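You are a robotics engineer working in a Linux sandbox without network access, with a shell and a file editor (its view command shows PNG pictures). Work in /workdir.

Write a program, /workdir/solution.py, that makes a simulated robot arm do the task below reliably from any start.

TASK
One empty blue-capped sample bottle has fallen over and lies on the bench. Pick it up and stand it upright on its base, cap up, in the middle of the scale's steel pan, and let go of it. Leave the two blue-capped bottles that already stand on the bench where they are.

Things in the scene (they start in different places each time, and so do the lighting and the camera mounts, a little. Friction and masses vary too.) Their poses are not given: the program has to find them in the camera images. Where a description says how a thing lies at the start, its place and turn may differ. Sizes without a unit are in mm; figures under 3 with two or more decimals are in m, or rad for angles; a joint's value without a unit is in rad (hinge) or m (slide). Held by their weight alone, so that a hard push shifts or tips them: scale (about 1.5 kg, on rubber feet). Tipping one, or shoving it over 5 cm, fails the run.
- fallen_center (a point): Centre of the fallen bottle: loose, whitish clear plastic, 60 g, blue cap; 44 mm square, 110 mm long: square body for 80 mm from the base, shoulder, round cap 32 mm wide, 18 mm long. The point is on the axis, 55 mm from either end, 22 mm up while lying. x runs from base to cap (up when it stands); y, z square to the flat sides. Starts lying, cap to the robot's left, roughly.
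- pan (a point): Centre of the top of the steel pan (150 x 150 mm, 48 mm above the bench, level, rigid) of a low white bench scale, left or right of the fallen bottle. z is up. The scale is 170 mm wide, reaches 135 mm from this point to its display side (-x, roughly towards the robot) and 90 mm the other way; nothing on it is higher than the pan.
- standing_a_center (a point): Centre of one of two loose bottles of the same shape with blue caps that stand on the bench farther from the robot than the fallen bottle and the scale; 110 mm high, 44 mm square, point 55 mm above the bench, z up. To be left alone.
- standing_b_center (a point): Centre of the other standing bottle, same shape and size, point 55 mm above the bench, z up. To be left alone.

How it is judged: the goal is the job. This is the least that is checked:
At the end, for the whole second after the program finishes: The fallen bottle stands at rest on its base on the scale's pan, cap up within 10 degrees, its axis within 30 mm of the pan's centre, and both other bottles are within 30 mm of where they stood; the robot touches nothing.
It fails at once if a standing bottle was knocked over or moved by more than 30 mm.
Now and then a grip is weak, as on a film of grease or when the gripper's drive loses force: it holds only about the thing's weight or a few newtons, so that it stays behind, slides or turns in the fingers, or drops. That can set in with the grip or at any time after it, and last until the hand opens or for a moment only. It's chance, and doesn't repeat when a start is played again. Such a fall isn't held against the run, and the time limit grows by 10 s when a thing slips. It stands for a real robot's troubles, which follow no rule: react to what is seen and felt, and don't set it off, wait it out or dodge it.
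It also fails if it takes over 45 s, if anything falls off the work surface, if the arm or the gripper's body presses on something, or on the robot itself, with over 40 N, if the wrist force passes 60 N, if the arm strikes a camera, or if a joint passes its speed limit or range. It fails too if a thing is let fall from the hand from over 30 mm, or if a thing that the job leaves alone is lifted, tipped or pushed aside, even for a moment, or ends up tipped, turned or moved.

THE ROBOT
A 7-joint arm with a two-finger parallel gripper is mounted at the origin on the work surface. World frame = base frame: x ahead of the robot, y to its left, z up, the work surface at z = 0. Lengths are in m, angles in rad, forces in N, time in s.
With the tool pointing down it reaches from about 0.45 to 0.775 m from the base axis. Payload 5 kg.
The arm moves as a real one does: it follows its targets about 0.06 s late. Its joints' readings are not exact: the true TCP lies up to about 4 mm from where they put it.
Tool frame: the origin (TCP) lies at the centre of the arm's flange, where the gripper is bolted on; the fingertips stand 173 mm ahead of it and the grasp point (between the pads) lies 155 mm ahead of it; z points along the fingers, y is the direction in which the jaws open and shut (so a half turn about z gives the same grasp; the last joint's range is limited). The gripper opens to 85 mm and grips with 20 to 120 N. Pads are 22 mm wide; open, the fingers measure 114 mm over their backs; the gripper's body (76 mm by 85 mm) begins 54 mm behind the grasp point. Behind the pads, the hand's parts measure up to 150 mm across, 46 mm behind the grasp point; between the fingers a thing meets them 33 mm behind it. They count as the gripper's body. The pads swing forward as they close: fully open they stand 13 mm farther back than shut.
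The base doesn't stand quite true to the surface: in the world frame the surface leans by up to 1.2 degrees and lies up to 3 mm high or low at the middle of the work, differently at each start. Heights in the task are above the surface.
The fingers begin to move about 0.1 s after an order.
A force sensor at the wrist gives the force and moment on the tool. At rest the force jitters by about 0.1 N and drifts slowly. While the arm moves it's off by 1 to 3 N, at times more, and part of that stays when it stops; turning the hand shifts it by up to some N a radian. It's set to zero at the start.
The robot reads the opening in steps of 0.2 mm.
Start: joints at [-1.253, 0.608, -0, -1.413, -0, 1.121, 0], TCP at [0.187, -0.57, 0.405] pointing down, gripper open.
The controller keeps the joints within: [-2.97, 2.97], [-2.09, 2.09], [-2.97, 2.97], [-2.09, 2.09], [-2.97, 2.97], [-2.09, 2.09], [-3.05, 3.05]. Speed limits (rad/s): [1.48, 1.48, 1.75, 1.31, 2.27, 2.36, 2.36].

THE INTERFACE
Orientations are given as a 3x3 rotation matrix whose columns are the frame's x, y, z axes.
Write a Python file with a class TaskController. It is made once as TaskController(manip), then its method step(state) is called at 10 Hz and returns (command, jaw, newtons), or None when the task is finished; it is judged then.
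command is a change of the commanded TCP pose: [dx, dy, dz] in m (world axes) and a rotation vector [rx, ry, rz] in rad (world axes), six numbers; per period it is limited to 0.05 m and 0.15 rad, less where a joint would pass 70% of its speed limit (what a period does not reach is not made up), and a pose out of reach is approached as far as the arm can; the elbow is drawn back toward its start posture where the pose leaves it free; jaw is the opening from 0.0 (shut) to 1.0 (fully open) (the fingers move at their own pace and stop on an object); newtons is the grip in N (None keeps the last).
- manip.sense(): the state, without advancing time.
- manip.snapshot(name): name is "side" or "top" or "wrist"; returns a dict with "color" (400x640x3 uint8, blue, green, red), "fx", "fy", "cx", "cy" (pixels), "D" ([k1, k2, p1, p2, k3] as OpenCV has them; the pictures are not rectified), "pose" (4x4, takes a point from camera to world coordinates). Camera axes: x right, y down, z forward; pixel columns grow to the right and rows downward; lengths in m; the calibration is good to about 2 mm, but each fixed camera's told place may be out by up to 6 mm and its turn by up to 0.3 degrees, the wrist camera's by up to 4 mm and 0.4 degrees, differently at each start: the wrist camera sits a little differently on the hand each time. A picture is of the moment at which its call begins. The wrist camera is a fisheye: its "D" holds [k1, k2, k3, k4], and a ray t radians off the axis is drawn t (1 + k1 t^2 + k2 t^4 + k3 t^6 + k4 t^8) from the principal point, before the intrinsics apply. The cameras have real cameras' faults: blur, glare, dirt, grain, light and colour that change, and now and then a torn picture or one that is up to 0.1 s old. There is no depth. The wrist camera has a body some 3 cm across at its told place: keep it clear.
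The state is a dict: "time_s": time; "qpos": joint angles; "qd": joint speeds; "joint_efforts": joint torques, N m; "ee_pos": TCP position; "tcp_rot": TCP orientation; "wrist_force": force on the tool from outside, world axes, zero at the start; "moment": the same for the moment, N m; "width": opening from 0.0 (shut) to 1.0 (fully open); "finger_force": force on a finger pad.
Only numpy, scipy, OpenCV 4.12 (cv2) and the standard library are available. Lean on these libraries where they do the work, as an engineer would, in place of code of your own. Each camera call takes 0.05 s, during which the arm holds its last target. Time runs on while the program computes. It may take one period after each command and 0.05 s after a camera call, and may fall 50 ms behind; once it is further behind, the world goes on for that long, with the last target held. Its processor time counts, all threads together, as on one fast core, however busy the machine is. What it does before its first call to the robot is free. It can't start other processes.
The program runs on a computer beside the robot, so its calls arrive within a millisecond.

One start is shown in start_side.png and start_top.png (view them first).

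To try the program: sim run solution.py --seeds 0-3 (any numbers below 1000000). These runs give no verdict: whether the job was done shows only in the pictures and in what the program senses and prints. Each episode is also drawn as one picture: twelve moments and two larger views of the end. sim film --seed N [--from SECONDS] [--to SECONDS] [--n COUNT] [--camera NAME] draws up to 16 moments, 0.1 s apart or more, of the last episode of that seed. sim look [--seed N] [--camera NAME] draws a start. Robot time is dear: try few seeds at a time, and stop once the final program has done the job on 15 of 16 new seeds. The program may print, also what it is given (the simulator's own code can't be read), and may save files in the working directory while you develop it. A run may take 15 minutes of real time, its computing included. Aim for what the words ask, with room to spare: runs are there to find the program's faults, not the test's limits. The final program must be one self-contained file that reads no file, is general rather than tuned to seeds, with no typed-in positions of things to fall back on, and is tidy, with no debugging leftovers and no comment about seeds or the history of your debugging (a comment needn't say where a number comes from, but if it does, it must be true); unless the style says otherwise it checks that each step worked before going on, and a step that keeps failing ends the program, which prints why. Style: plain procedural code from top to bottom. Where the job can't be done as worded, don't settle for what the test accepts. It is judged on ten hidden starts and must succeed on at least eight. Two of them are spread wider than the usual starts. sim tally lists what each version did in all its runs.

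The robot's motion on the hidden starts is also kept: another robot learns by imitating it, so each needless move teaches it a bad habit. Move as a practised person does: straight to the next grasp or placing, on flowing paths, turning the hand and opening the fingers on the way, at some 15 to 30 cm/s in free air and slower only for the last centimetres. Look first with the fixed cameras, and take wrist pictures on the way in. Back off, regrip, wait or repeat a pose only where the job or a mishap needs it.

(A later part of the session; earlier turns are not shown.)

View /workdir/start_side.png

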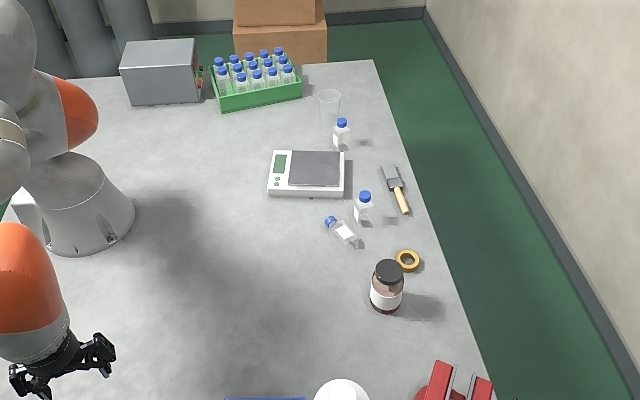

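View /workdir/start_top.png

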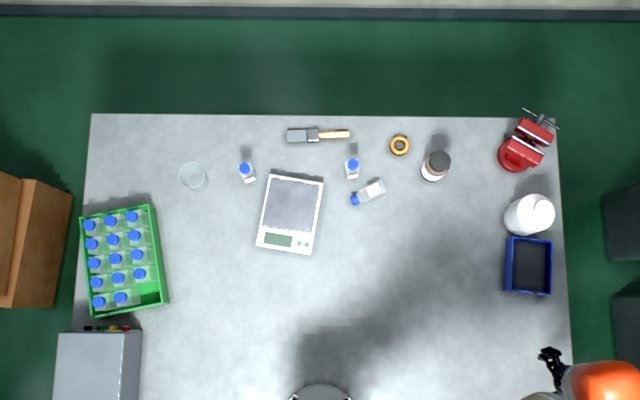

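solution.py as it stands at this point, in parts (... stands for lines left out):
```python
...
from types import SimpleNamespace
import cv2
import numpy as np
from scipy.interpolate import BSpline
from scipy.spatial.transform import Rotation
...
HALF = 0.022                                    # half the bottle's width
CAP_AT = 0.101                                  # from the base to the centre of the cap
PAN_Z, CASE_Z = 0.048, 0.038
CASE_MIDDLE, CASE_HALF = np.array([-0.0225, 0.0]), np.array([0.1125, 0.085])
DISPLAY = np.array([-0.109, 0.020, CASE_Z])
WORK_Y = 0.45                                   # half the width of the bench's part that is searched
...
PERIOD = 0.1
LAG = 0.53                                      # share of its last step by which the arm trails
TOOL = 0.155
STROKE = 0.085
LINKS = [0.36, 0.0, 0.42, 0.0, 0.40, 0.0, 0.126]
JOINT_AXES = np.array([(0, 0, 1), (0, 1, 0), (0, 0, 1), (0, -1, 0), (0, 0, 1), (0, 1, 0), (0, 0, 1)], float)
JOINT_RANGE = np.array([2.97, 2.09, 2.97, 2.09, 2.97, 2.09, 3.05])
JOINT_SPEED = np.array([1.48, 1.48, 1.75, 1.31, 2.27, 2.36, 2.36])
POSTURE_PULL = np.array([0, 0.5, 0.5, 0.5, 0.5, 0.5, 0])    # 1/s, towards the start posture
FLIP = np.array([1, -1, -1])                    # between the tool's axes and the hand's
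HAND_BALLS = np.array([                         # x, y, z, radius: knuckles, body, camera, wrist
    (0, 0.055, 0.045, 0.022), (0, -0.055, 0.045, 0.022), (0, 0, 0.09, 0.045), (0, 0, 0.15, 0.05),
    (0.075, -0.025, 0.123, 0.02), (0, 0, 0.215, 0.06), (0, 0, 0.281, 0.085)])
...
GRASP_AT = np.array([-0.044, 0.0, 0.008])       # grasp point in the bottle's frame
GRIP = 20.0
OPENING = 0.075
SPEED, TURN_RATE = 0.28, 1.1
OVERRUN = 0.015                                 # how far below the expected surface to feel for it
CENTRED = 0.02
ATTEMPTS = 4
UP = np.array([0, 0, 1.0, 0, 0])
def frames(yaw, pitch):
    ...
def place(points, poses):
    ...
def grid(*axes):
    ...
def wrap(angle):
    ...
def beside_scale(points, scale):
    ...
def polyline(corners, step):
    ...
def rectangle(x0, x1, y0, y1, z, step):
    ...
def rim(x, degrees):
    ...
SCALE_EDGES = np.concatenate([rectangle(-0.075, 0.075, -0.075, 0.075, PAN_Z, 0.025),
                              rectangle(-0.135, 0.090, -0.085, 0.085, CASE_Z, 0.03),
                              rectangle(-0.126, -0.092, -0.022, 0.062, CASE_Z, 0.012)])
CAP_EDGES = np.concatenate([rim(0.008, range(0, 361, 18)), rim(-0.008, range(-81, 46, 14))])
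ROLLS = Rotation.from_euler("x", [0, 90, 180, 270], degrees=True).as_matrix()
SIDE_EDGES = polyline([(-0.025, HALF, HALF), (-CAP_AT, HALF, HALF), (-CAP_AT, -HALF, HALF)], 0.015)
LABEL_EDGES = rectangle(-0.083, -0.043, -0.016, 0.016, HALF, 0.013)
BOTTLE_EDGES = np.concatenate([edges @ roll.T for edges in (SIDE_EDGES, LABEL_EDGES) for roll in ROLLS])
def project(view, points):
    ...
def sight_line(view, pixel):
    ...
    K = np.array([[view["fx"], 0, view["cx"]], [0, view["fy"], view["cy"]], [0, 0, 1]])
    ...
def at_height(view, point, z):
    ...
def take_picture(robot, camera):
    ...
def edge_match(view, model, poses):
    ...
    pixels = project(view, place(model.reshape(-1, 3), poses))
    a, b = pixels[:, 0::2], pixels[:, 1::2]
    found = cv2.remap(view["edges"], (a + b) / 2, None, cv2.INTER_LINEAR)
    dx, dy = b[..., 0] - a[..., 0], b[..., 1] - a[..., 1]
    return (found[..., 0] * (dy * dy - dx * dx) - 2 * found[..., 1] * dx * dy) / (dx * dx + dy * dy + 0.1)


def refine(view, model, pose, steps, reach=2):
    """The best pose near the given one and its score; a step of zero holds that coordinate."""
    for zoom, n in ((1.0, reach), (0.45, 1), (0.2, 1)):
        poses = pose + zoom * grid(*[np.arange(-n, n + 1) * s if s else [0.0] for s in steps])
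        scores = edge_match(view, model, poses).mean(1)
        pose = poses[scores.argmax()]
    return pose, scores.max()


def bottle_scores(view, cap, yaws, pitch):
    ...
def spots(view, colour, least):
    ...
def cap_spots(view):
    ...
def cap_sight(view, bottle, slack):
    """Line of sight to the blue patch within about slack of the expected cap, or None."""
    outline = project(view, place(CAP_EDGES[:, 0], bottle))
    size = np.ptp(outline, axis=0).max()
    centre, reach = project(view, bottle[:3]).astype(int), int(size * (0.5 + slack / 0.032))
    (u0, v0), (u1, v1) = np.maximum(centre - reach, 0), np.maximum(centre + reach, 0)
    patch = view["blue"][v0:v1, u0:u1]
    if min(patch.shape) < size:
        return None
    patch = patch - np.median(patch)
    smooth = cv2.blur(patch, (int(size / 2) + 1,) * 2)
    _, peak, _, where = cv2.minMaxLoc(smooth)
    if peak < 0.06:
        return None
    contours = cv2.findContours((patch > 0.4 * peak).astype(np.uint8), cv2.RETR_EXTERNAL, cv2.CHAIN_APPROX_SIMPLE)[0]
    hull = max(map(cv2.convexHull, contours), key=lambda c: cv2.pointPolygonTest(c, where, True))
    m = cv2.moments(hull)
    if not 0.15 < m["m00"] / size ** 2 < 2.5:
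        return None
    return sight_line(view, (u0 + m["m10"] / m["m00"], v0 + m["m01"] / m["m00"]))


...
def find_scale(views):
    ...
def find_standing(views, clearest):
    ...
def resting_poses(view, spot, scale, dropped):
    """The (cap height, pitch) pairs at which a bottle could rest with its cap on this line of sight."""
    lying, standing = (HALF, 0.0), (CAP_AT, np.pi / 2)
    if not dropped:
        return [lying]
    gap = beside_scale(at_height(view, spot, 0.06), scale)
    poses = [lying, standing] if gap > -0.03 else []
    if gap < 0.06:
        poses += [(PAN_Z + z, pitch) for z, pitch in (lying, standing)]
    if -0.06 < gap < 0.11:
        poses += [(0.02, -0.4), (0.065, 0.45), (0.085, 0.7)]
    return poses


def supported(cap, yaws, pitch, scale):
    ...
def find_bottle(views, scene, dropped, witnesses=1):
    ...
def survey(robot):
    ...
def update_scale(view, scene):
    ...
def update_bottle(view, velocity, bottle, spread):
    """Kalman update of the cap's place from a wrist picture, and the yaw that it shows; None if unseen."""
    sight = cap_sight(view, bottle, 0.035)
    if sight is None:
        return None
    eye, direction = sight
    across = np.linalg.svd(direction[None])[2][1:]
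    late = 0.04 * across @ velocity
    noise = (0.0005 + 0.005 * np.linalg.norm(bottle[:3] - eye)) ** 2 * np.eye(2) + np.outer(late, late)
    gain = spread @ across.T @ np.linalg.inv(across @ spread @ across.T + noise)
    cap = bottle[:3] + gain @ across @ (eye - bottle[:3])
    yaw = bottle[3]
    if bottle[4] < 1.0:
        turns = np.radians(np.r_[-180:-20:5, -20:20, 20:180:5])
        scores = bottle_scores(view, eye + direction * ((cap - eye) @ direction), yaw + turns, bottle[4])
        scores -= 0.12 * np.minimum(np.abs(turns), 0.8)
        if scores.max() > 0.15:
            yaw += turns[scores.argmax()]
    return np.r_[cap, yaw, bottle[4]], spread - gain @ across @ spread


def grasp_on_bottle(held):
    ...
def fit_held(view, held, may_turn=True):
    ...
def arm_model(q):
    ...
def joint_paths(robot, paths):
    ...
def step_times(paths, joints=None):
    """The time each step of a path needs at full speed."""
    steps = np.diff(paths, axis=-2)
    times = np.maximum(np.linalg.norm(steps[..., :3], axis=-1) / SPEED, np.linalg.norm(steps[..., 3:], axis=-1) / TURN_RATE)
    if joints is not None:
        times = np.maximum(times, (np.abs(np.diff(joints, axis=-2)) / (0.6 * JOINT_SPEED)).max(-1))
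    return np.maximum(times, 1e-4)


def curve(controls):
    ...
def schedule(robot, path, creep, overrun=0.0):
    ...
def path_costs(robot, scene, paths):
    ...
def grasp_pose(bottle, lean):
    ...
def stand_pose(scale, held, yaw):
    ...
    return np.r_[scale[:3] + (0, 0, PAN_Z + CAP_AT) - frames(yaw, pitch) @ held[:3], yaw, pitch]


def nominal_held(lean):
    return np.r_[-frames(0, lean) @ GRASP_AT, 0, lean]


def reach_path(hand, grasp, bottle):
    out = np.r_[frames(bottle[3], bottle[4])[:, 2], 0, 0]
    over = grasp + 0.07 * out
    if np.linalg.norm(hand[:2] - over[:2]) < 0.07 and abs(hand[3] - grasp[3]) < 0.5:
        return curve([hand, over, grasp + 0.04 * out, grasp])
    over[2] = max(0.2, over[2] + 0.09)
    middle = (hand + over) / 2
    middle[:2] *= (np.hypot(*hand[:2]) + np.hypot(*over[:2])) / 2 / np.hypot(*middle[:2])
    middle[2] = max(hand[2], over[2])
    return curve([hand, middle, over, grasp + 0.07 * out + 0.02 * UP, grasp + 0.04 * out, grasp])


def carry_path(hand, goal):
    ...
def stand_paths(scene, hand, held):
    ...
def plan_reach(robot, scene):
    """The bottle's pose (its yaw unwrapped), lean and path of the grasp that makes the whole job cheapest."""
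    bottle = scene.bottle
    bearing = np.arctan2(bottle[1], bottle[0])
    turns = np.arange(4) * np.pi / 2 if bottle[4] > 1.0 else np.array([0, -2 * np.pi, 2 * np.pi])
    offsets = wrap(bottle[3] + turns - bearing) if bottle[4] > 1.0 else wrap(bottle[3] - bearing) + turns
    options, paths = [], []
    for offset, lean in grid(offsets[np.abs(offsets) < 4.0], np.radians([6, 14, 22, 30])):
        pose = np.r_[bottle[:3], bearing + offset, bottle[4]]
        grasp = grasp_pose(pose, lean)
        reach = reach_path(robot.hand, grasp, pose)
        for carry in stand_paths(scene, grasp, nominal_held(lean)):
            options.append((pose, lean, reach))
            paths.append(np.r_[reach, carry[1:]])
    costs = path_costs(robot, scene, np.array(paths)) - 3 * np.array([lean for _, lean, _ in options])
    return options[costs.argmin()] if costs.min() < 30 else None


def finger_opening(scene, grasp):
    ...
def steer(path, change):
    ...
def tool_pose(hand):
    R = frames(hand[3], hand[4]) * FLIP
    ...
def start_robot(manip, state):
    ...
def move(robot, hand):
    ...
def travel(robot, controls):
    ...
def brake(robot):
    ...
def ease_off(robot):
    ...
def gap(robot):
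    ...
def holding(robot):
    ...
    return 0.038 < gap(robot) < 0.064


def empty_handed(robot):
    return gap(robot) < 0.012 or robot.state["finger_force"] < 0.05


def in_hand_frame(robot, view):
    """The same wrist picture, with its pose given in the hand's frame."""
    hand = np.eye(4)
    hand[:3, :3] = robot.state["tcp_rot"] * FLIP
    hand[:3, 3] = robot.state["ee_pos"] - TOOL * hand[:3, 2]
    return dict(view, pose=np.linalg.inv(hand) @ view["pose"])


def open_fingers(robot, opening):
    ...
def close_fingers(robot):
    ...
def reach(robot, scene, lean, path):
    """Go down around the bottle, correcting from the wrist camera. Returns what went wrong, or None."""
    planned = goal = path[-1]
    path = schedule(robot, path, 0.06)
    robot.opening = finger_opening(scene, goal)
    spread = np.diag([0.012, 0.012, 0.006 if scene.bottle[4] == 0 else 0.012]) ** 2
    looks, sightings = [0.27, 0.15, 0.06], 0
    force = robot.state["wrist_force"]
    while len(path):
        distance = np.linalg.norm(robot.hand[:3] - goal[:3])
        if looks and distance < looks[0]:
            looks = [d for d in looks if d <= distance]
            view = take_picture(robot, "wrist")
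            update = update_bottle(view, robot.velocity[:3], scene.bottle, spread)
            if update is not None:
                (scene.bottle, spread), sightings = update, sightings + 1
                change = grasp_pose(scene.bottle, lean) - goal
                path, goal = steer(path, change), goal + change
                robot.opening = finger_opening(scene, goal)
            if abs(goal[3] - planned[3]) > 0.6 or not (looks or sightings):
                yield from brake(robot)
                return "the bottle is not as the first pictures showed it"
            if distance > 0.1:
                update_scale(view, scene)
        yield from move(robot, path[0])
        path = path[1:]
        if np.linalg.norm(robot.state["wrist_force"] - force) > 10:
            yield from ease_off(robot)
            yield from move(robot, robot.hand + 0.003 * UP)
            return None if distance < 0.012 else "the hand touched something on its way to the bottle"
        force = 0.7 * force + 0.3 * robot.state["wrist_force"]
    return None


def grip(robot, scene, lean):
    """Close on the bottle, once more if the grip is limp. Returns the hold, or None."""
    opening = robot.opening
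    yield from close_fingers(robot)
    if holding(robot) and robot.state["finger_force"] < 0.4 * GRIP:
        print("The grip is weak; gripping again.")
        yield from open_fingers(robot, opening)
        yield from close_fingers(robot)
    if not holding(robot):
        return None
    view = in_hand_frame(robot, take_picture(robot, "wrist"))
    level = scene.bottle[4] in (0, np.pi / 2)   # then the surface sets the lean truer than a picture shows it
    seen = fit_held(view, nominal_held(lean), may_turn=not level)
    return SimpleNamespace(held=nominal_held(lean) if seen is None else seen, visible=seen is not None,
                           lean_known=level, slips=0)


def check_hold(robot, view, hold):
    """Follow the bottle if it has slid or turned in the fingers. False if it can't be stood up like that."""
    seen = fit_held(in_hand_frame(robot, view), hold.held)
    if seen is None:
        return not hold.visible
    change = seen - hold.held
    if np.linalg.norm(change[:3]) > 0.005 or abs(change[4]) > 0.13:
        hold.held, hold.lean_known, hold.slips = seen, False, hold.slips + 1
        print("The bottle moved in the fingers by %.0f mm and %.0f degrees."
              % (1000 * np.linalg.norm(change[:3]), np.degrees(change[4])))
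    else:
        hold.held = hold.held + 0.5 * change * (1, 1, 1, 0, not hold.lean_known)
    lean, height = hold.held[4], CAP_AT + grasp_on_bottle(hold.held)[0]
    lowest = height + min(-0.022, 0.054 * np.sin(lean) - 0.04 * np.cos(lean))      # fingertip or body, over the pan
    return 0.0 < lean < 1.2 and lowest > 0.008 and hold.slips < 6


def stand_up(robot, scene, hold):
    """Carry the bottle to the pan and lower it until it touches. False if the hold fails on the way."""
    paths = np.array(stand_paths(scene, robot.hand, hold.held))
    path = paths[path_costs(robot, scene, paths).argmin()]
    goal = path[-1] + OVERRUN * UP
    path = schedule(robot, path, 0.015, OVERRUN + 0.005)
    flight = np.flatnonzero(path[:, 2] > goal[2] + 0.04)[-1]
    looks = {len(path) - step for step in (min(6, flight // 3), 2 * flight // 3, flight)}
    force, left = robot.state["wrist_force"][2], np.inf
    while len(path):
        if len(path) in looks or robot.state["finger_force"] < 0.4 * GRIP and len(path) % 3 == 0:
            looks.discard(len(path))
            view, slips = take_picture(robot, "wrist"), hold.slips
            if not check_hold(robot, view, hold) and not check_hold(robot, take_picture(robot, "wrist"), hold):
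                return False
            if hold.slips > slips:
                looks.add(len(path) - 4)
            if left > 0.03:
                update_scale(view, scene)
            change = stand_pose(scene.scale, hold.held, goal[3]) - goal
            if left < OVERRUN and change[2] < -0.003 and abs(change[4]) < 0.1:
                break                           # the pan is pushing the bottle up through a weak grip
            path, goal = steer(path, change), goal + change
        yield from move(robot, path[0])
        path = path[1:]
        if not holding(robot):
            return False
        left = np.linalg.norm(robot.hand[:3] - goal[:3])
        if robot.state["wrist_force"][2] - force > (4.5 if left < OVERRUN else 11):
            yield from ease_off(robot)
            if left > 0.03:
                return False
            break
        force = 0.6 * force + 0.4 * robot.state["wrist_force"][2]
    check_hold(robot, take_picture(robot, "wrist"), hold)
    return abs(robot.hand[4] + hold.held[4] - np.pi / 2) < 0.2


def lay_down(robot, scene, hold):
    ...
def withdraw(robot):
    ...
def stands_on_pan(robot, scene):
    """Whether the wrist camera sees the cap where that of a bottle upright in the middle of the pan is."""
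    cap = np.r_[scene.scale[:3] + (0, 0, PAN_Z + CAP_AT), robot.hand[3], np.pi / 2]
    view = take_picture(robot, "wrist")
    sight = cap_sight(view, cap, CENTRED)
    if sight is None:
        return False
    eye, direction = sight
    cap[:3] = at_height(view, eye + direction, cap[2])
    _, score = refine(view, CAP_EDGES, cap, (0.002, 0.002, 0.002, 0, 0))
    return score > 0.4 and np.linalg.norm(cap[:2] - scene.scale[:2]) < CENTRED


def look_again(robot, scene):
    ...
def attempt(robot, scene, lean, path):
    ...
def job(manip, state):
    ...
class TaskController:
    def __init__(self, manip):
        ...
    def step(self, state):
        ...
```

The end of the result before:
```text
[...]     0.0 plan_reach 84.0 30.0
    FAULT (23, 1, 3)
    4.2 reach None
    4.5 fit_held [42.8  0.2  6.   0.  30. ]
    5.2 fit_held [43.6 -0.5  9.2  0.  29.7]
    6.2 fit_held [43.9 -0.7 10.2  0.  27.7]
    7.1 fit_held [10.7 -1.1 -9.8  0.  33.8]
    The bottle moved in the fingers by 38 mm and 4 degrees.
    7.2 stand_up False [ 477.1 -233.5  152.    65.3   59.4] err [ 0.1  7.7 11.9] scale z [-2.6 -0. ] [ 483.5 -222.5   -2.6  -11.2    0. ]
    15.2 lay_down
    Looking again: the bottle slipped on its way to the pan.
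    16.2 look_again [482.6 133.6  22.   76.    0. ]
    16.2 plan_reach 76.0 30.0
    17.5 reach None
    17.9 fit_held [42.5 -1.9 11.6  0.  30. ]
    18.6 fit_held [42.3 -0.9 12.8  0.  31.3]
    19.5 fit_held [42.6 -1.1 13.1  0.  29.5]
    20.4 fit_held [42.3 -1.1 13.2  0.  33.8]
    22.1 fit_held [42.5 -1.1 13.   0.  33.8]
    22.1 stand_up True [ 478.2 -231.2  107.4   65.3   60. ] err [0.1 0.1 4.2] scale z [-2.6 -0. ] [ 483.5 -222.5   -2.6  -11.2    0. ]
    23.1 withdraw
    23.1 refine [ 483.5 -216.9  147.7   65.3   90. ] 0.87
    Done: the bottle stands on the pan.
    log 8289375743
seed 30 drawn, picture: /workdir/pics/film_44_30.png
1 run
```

```bash
cd /workdir; python3 - <<'E'
s=open('solution.py').read()
def rep(a,b,n=1):
    global s
    assert s.count(a)==n,a
    s=s.replace(a,b)
rep('''def in_hand_frame(robot, view):
    """The same wrist picture, with its pose given in the hand's frame."""''','''def camera_mount(robot, view):
    """The wrist camera's pose in the hand's frame, from a picture taken at rest."""''')
rep('''    return dict(view, pose=np.linalg.inv(hand) @ view["pose"])''','''    return np.linalg.inv(hand) @ view["pose"]''')
rep('''    view = in_hand_frame(robot, take_picture(robot, "wrist"))
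''','''    view = take_picture(robot, "wrist")
    mount = camera_mount(robot, view)
''')
rep("fit_held(view, nominal_held(lean), may","fit_held(dict(view, pose=mount), nominal_held(lean), may")
rep("lean_known=level, slips=0)","mount=mount, lean_known=level, slips=0)")
rep("def check_hold(robot, view, hold):","def check_hold(view, hold):")
rep("fit_held(in_hand_frame(robot, view), hold.held)","fit_held(dict(view, pose=hold.mount), hold.held)")
s=s.replace("check_hold(robot, ","check_hold(")
rep('''        turns = np.radians(np.r_[-180:-20:5, -20:20, 20:180:5])
''','''        close = np.linalg.norm(cap - eye) < 0.2             # then the fingers' edges could pass for the bottle's
        turns = np.radians(np.arange(-12, 13) if close else np.r_[-180:-20:5, -20:20, 20:180:5])
''')
rep('''    gap = beside_scale(at_height(view, spot, 0.06), scale)
    poses = [lying, standing] if gap > -0.03 else []
    if gap < 0.06:''','''    outside = beside_scale(at_height(view, spot, 0.06), scale)
    poses = [lying, standing] if outside > -0.03 else []
    if outside < 0.06:''')
rep("-0.06 < gap < 0.11:\n        poses += [(0.02, -0.4), (0.065, 0.45), (0.085, 0.7)]","-0.06 < outside < 0.11:                  # leaning on the scale's edge\n        poses += [(0.02, -0.4), (0.065, 0.45), (0.085, 0.7)]")
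rep("steps, reach=2)","steps, span=2)");rep("((1.0, reach),","((1.0, span),")
rep("centre, reach = project","centre, margin = project");rep("np.maximum(centre - reach, 0), np.maximum(centre + reach, 0)","np.maximum(centre - margin, 0), np.maximum(centre + margin, 0)")
rep("        reach = reach_path(","        way_in = reach_path(");rep("(pose, lean, reach))","(pose, lean, way_in))");rep("np.r_[reach, carry","np.r_[way_in, carry")
rep('''    times = np.maximum(np.linalg.norm(steps[..., :3], axis=-1) / SPEED, np.linalg.norm(steps[..., 3:], axis=-1) / TURN_RATE)''','''    times = np.maximum(np.linalg.norm(steps[..., :3], axis=-1) / SPEED,
                       np.linalg.norm(steps[..., 3:], axis=-1) / TURN_RATE)''')
rep("    over = grasp + 0.07 * out\n","    over = grasp + 0.07 * out\n")
rep('''def reach_path(hand, grasp, bottle):
''','''def reach_path(hand, grasp, bottle):
    """Around the base to above the bottle, turning on the way, and in square to its upper side."""
''')
open('solution.py','w').write(s)
E
awk 'length>120{print FILENAME": "FNR}' solution.py; sim run solution.py --seeds 100-107
```

```text
seed 100: ran (12.15 s)
  peaks (forces smoothed over 0.04 s; joint_speed as a share of its limit): {'wrist_N': 17.78, 'joint_speed': 0.63}
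  printed:
    Done: the bottle stands on the pan.
seed 101: ran (10.55 s)
  peaks (forces smoothed over 0.04 s; joint_speed as a share of its limit): {'wrist_N': 27.88, 'joint_speed': 0.59}
  printed:
    Done: the bottle stands on the pan.
seed 102: ran (10.55 s)
  peaks (forces smoothed over 0.04 s; joint_speed as a share of its limit): {'wrist_N': 19.19, 'joint_speed': 0.6}
  printed:
    Done: the bottle stands on the pan.
seed 103: ran (10.81 s, 0.06 s of it while the program computed)
  peaks (forces smoothed over 0.04 s; joint_speed as a share of its limit): {'wrist_N': 10.76, 'joint_speed': 0.43}
  printed:
    Done: the bottle stands on the pan.
seed 104: ran (12.05 s)
  peaks (forces smoothed over 0.04 s; joint_speed as a share of its limit): {'wrist_N': 10.69, 'joint_speed': 0.61}
  printed:
    Done: the bottle stands on the pan.
seed 105: ran (11.75 s)
  peaks (forces smoothed over 0.04 s; joint_speed as a share of its limit): {'wrist_N': 25.55, 'joint_speed': 0.61}
  printed:
    Done: the bottle stands on the pan.
seed 106: ran (10.35 s)
  peaks (forces smoothed over 0.04 s; joint_speed as a share of its limit): {'wrist_N': 8.82, 'joint_speed': 0.49}
  printed:
    Done: the bottle stands on the pan.
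seed 107: ran (12.8 s)
  peaks (forces smoothed over 0.04 s; joint_speed as a share of its limit): {'wrist_N': 26.85, 'joint_speed': 0.6}
  printed:
    The bottle moved in the fingers by 5 mm and 1 degrees.
    Done: the bottle stands on the pan.
seed 100 drawn, picture: /workdir/pics/film_52_100.png
seed 101 drawn, picture: /workdir/pics/film_52_101.png
seed 102 drawn, picture: /workdir/pics/film_52_102.png
seed 103 drawn, picture: /workdir/pics/film_52_103.png
seed 104 drawn, picture: /workdir/pics/film_52_104.png
seed 105 drawn, picture: /workdir/pics/film_52_105.png
seed 106 drawn, picture: /workdir/pics/film_52_106.png
seed 107 drawn, picture: /workdir/pics/film_52_107.png
8 run
```

```bash
cd /workdir; sim run solution.py --seeds 108-115 | grep -v drawn; cat > mon.py <<'E'
import cv2,glob,numpy as np
for part in (0,1):
  T=[]
  for s in range(100+8*part,108+8*part):
    im=cv2.imread(sorted(glob.glob(f'pics/film_*_{s}.png'))[-1])
    top=cv2.resize(im[790:1060,720:1080],None,fx=1.25,fy=1.25);w=im[800:1137,170:430][:top.shape[0]]
    w=cv2.resize(w,(260,top.shape[0]));a=cv2.resize(im[30:170,110:230],(290,top.shape[0]));t=np.hstack([top,w]);cv2.putText(t,str(s),(5,22),0,.8,(0,0,255),2);T.append(t)
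  cv2.imwrite(f'pics/end{part}.png',np.vstack([np.hstack(T[i:i+2]) for i in range(0,8,2)]))
E
python3 mon.py
```

View /workdir/pics/end0.png

View /workdir/pics/end1.png

```text
seed 108: ran (10.95 s)
  peaks (forces smoothed over 0.04 s; joint_speed as a share of its limit): {'wrist_N': 29.32, 'joint_speed': 0.6}
  printed:
    Done: the bottle stands on the pan.
seed 109: ran (10.75 s)
  peaks (forces smoothed over 0.04 s; joint_speed as a share of its limit): {'wrist_N': 8.95, 'joint_speed': 0.46}
  printed:
    Done: the bottle stands on the pan.
seed 110: ran (10.55 s)
  peaks (forces smoothed over 0.04 s; joint_speed as a share of its limit): {'wrist_N': 9.25, 'joint_speed': 0.57}
  printed:
    Done: the bottle stands on the pan.
seed 111: ran (11.15 s)
  peaks (forces smoothed over 0.04 s; joint_speed as a share of its limit): {'wrist_N': 28.21, 'joint_speed': 0.59}
  printed:
    Done: the bottle stands on the pan.
seed 112: ran (11.2 s, 0.05 s of it while the program computed)
  peaks (forces smoothed over 0.04 s; joint_speed as a share of its limit): {'wrist_N': 13.72, 'joint_speed': 0.6}
  printed:
    Done: the bottle stands on the pan.
seed 113: ran (10.95 s)
  peaks (forces smoothed over 0.04 s; joint_speed as a share of its limit): {'wrist_N': 10.96, 'joint_speed': 0.6}
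  printed:
    Done: the bottle stands on the pan.
seed 114: ran (11.62 s, 0.07 s of it while the program computed)
  peaks (forces smoothed over 0.04 s; joint_speed as a share of its limit): {'wrist_N': 23.67, 'joint_speed': 0.58}
  printed:
    Done: the bottle stands on the pan.
seed 115: ran (10.55 s)
  peaks (forces smoothed over 0.04 s; joint_speed as a share of its limit): {'wrist_N': 9.44, 'joint_speed': 0.46}
  printed:
    Done: the bottle stands on the pan.
8 run
```

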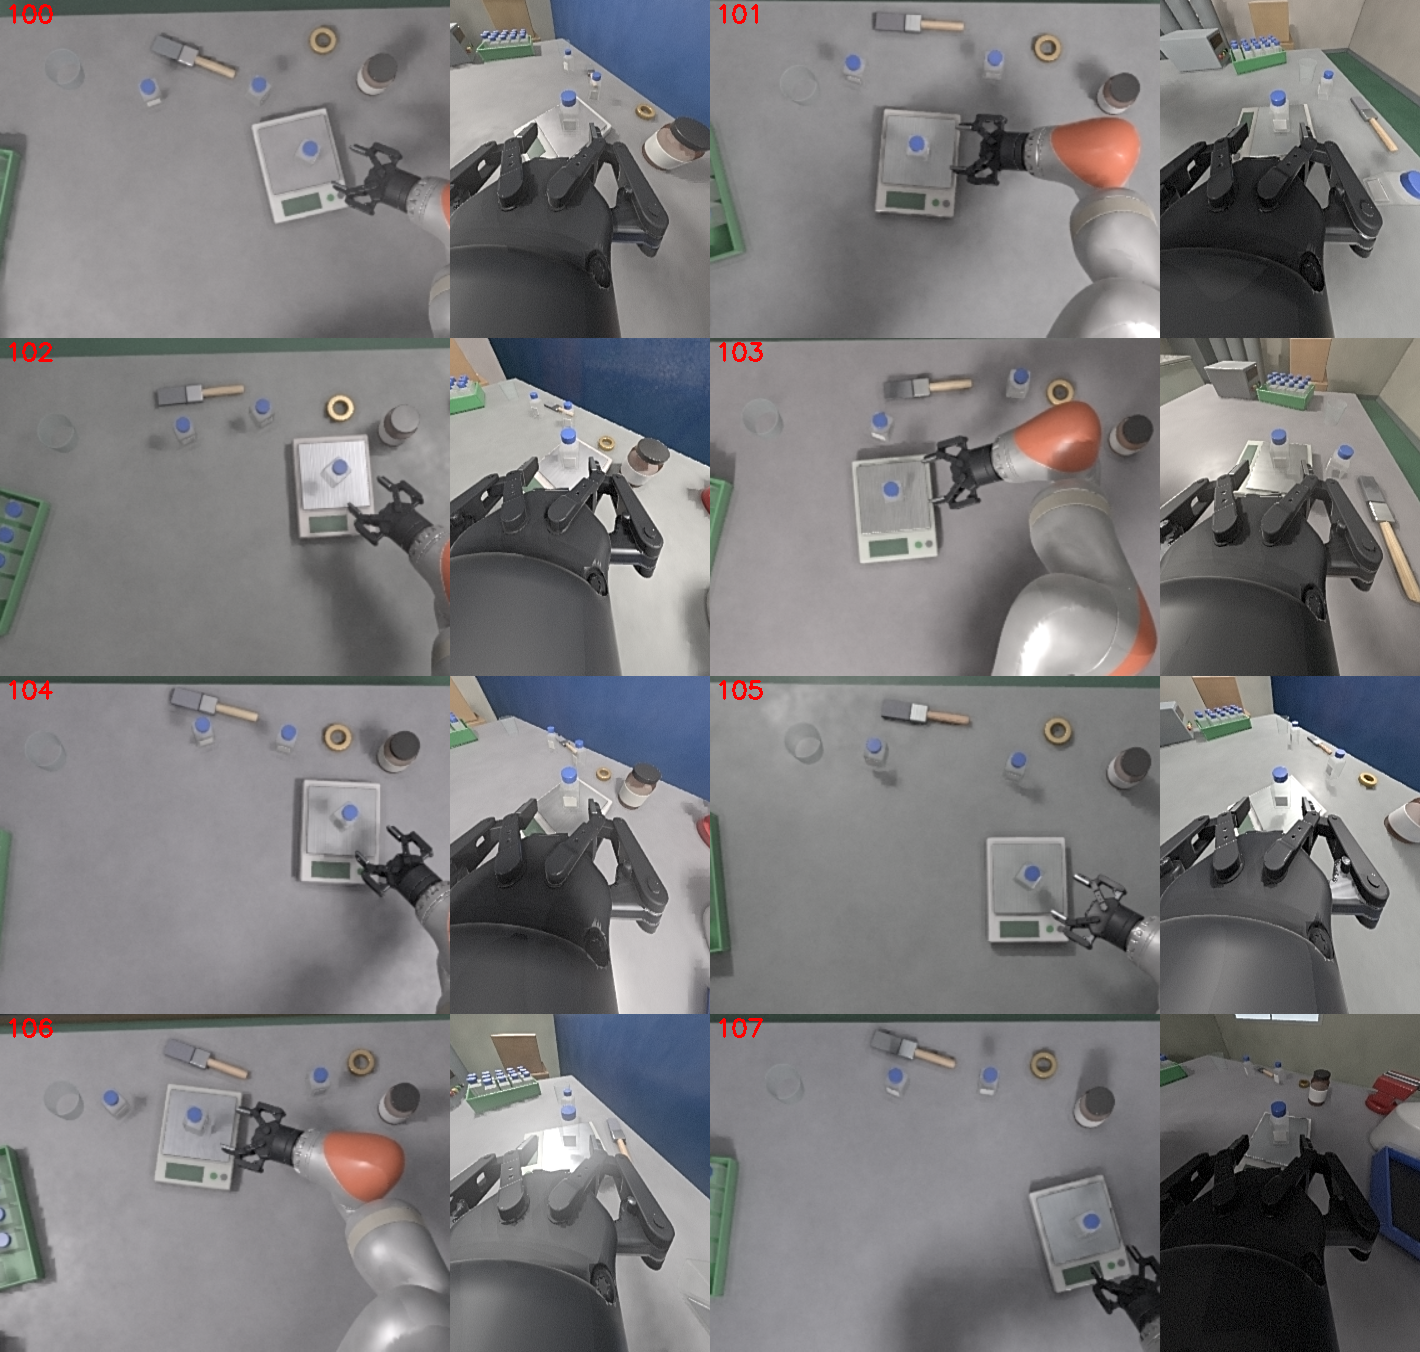

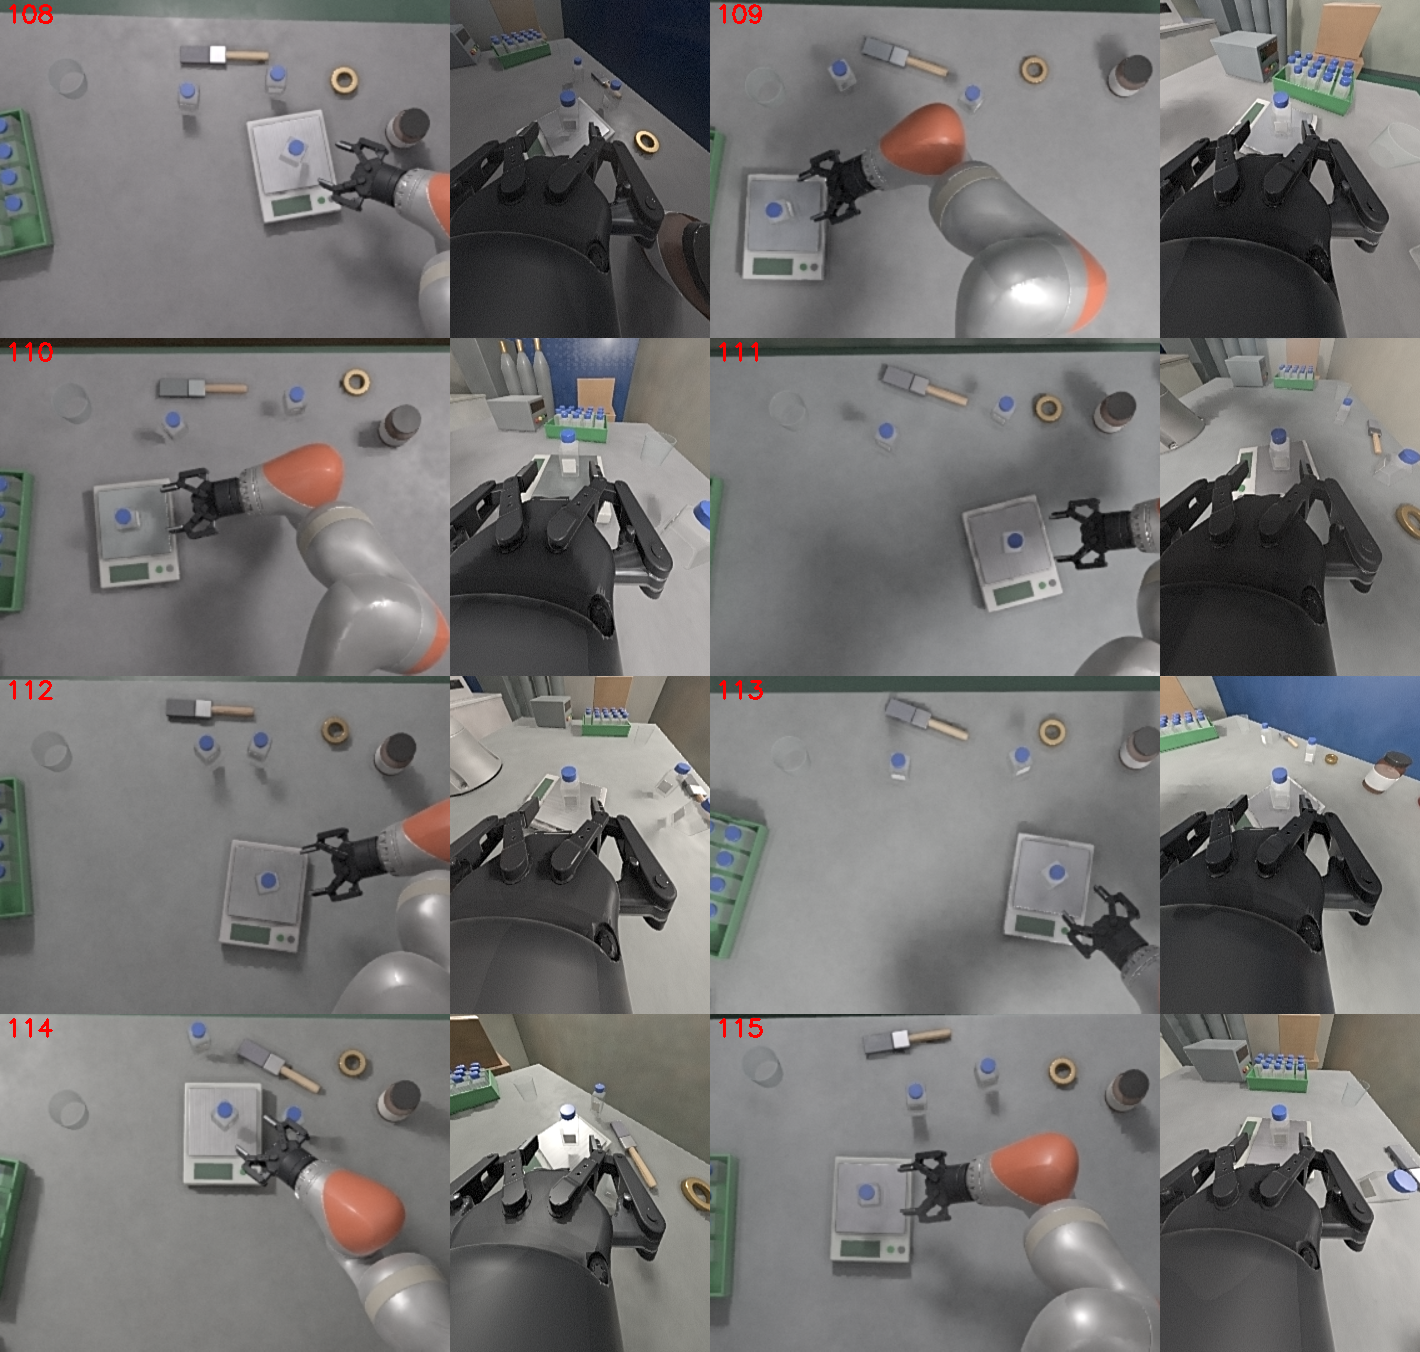

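```bash
cd /workdir; sim film --seed 114 --from 0 --to 11.5 --n 12 --camera top; sim film --seed 108 --from 6 --to 10.9 --n 8 --camera side; sim tally
```

```text
picture: /workdir/pics/part_3_114.png
picture: /workdir/pics/part_4_108.png
version 1, cap.py: 12 runs, on seeds 0-11; peak wrist force 0 N, highest fall 0 mm, largest shift of a thing to be left alone 0 mm
version 2, draft.py: 4 runs, on seeds 0-3; peak wrist force 67 N, highest fall 0 mm, largest shift of a thing to be left alone 0 mm
version 3, dev.py: 12 runs, on seeds 0-11; peak wrist force 29 N, highest fall 0 mm, largest shift of a thing to be left alone 0 mm
version 4, devf.py: 4 runs, on seeds 20-23; peak wrist force 21 N, highest fall 68 mm, largest shift of a thing to be left alone 0 mm
version 5, devf.py: 4 runs, on seeds 24-27; peak wrist force 27 N, highest fall 56 mm, largest shift of a thing to be left alone 0 mm
version 6, devf.py: 4 runs, on seeds 28-31; peak wrist force 22 N, highest fall 76 mm, largest shift of a thing to be left alone 0 mm
version 7, devf.py: 4 runs, on seeds 29-31; peak wrist force 62 N, highest fall 29 mm, largest shift of a thing to be left alone 0 mm
version 8, solution.py as it stands: 16 runs, on seeds 100-115; peak wrist force 29 N, highest fall 0 mm, largest shift of a thing to be left alone 0 mm
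```

View /workdir/pics/part_3_114.png

View /workdir/pics/part_4_108.png

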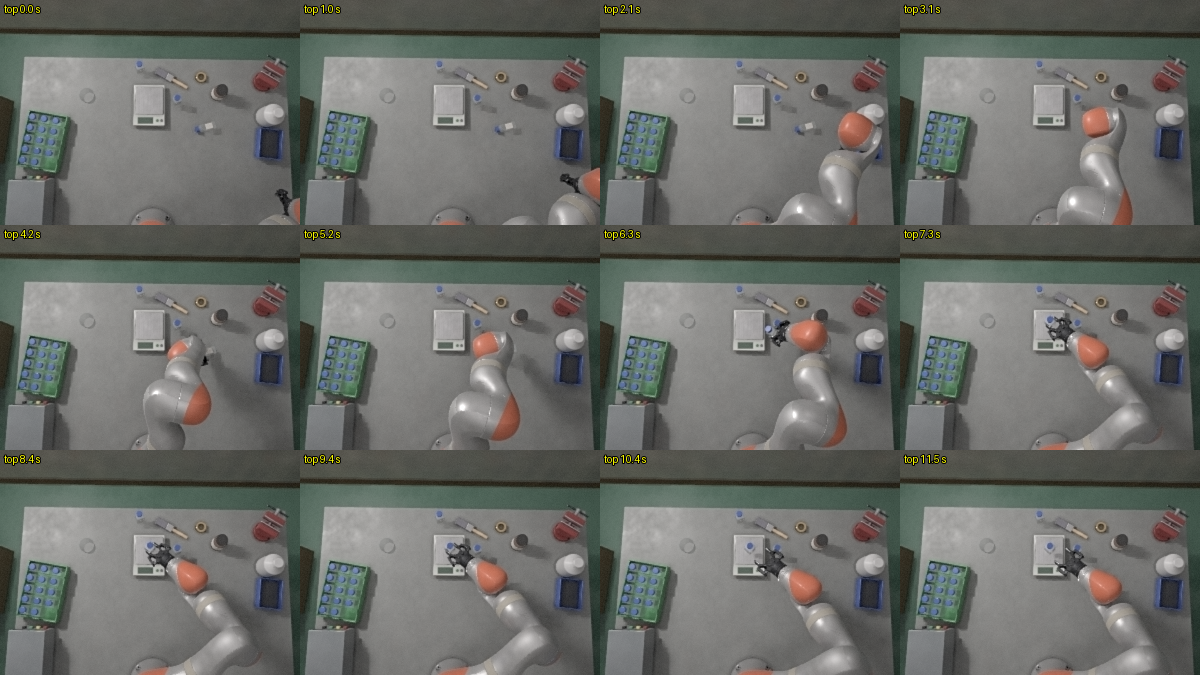

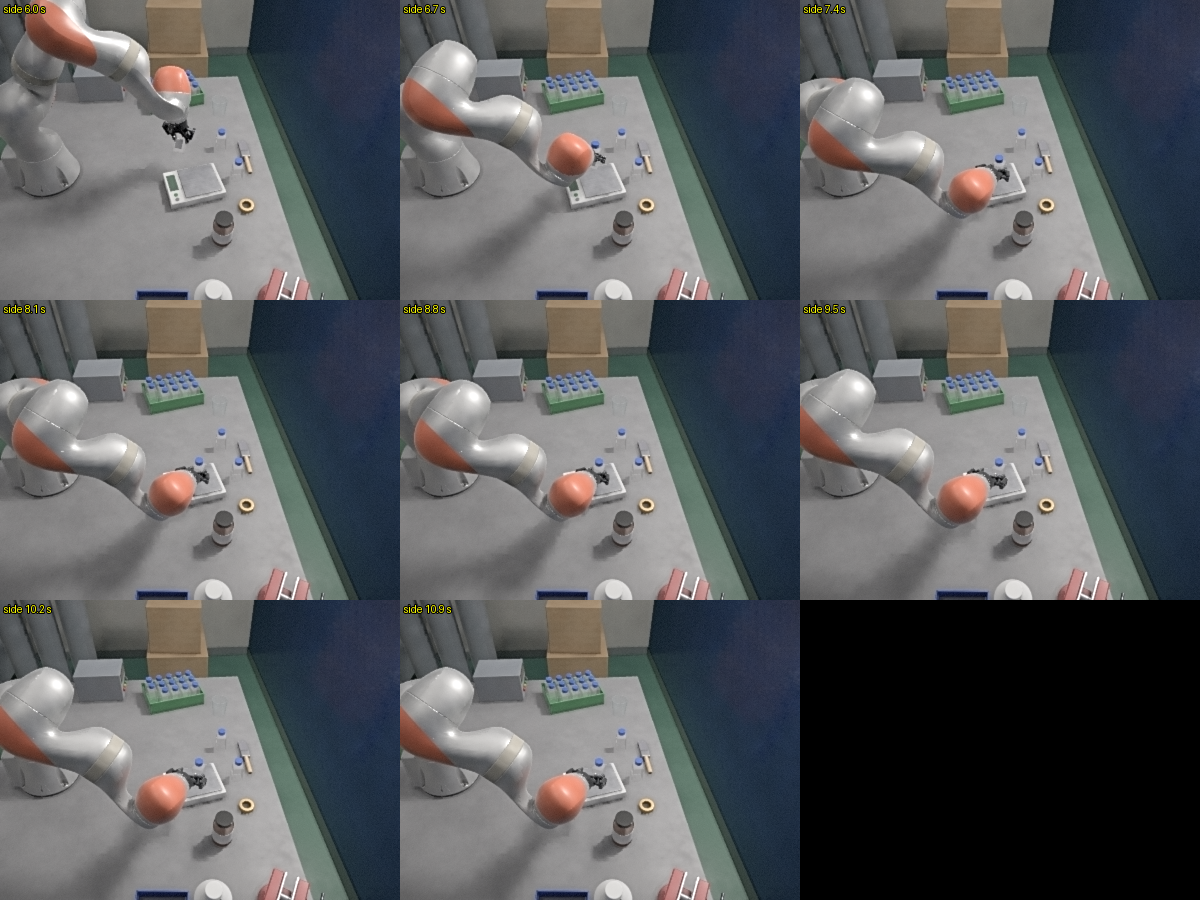

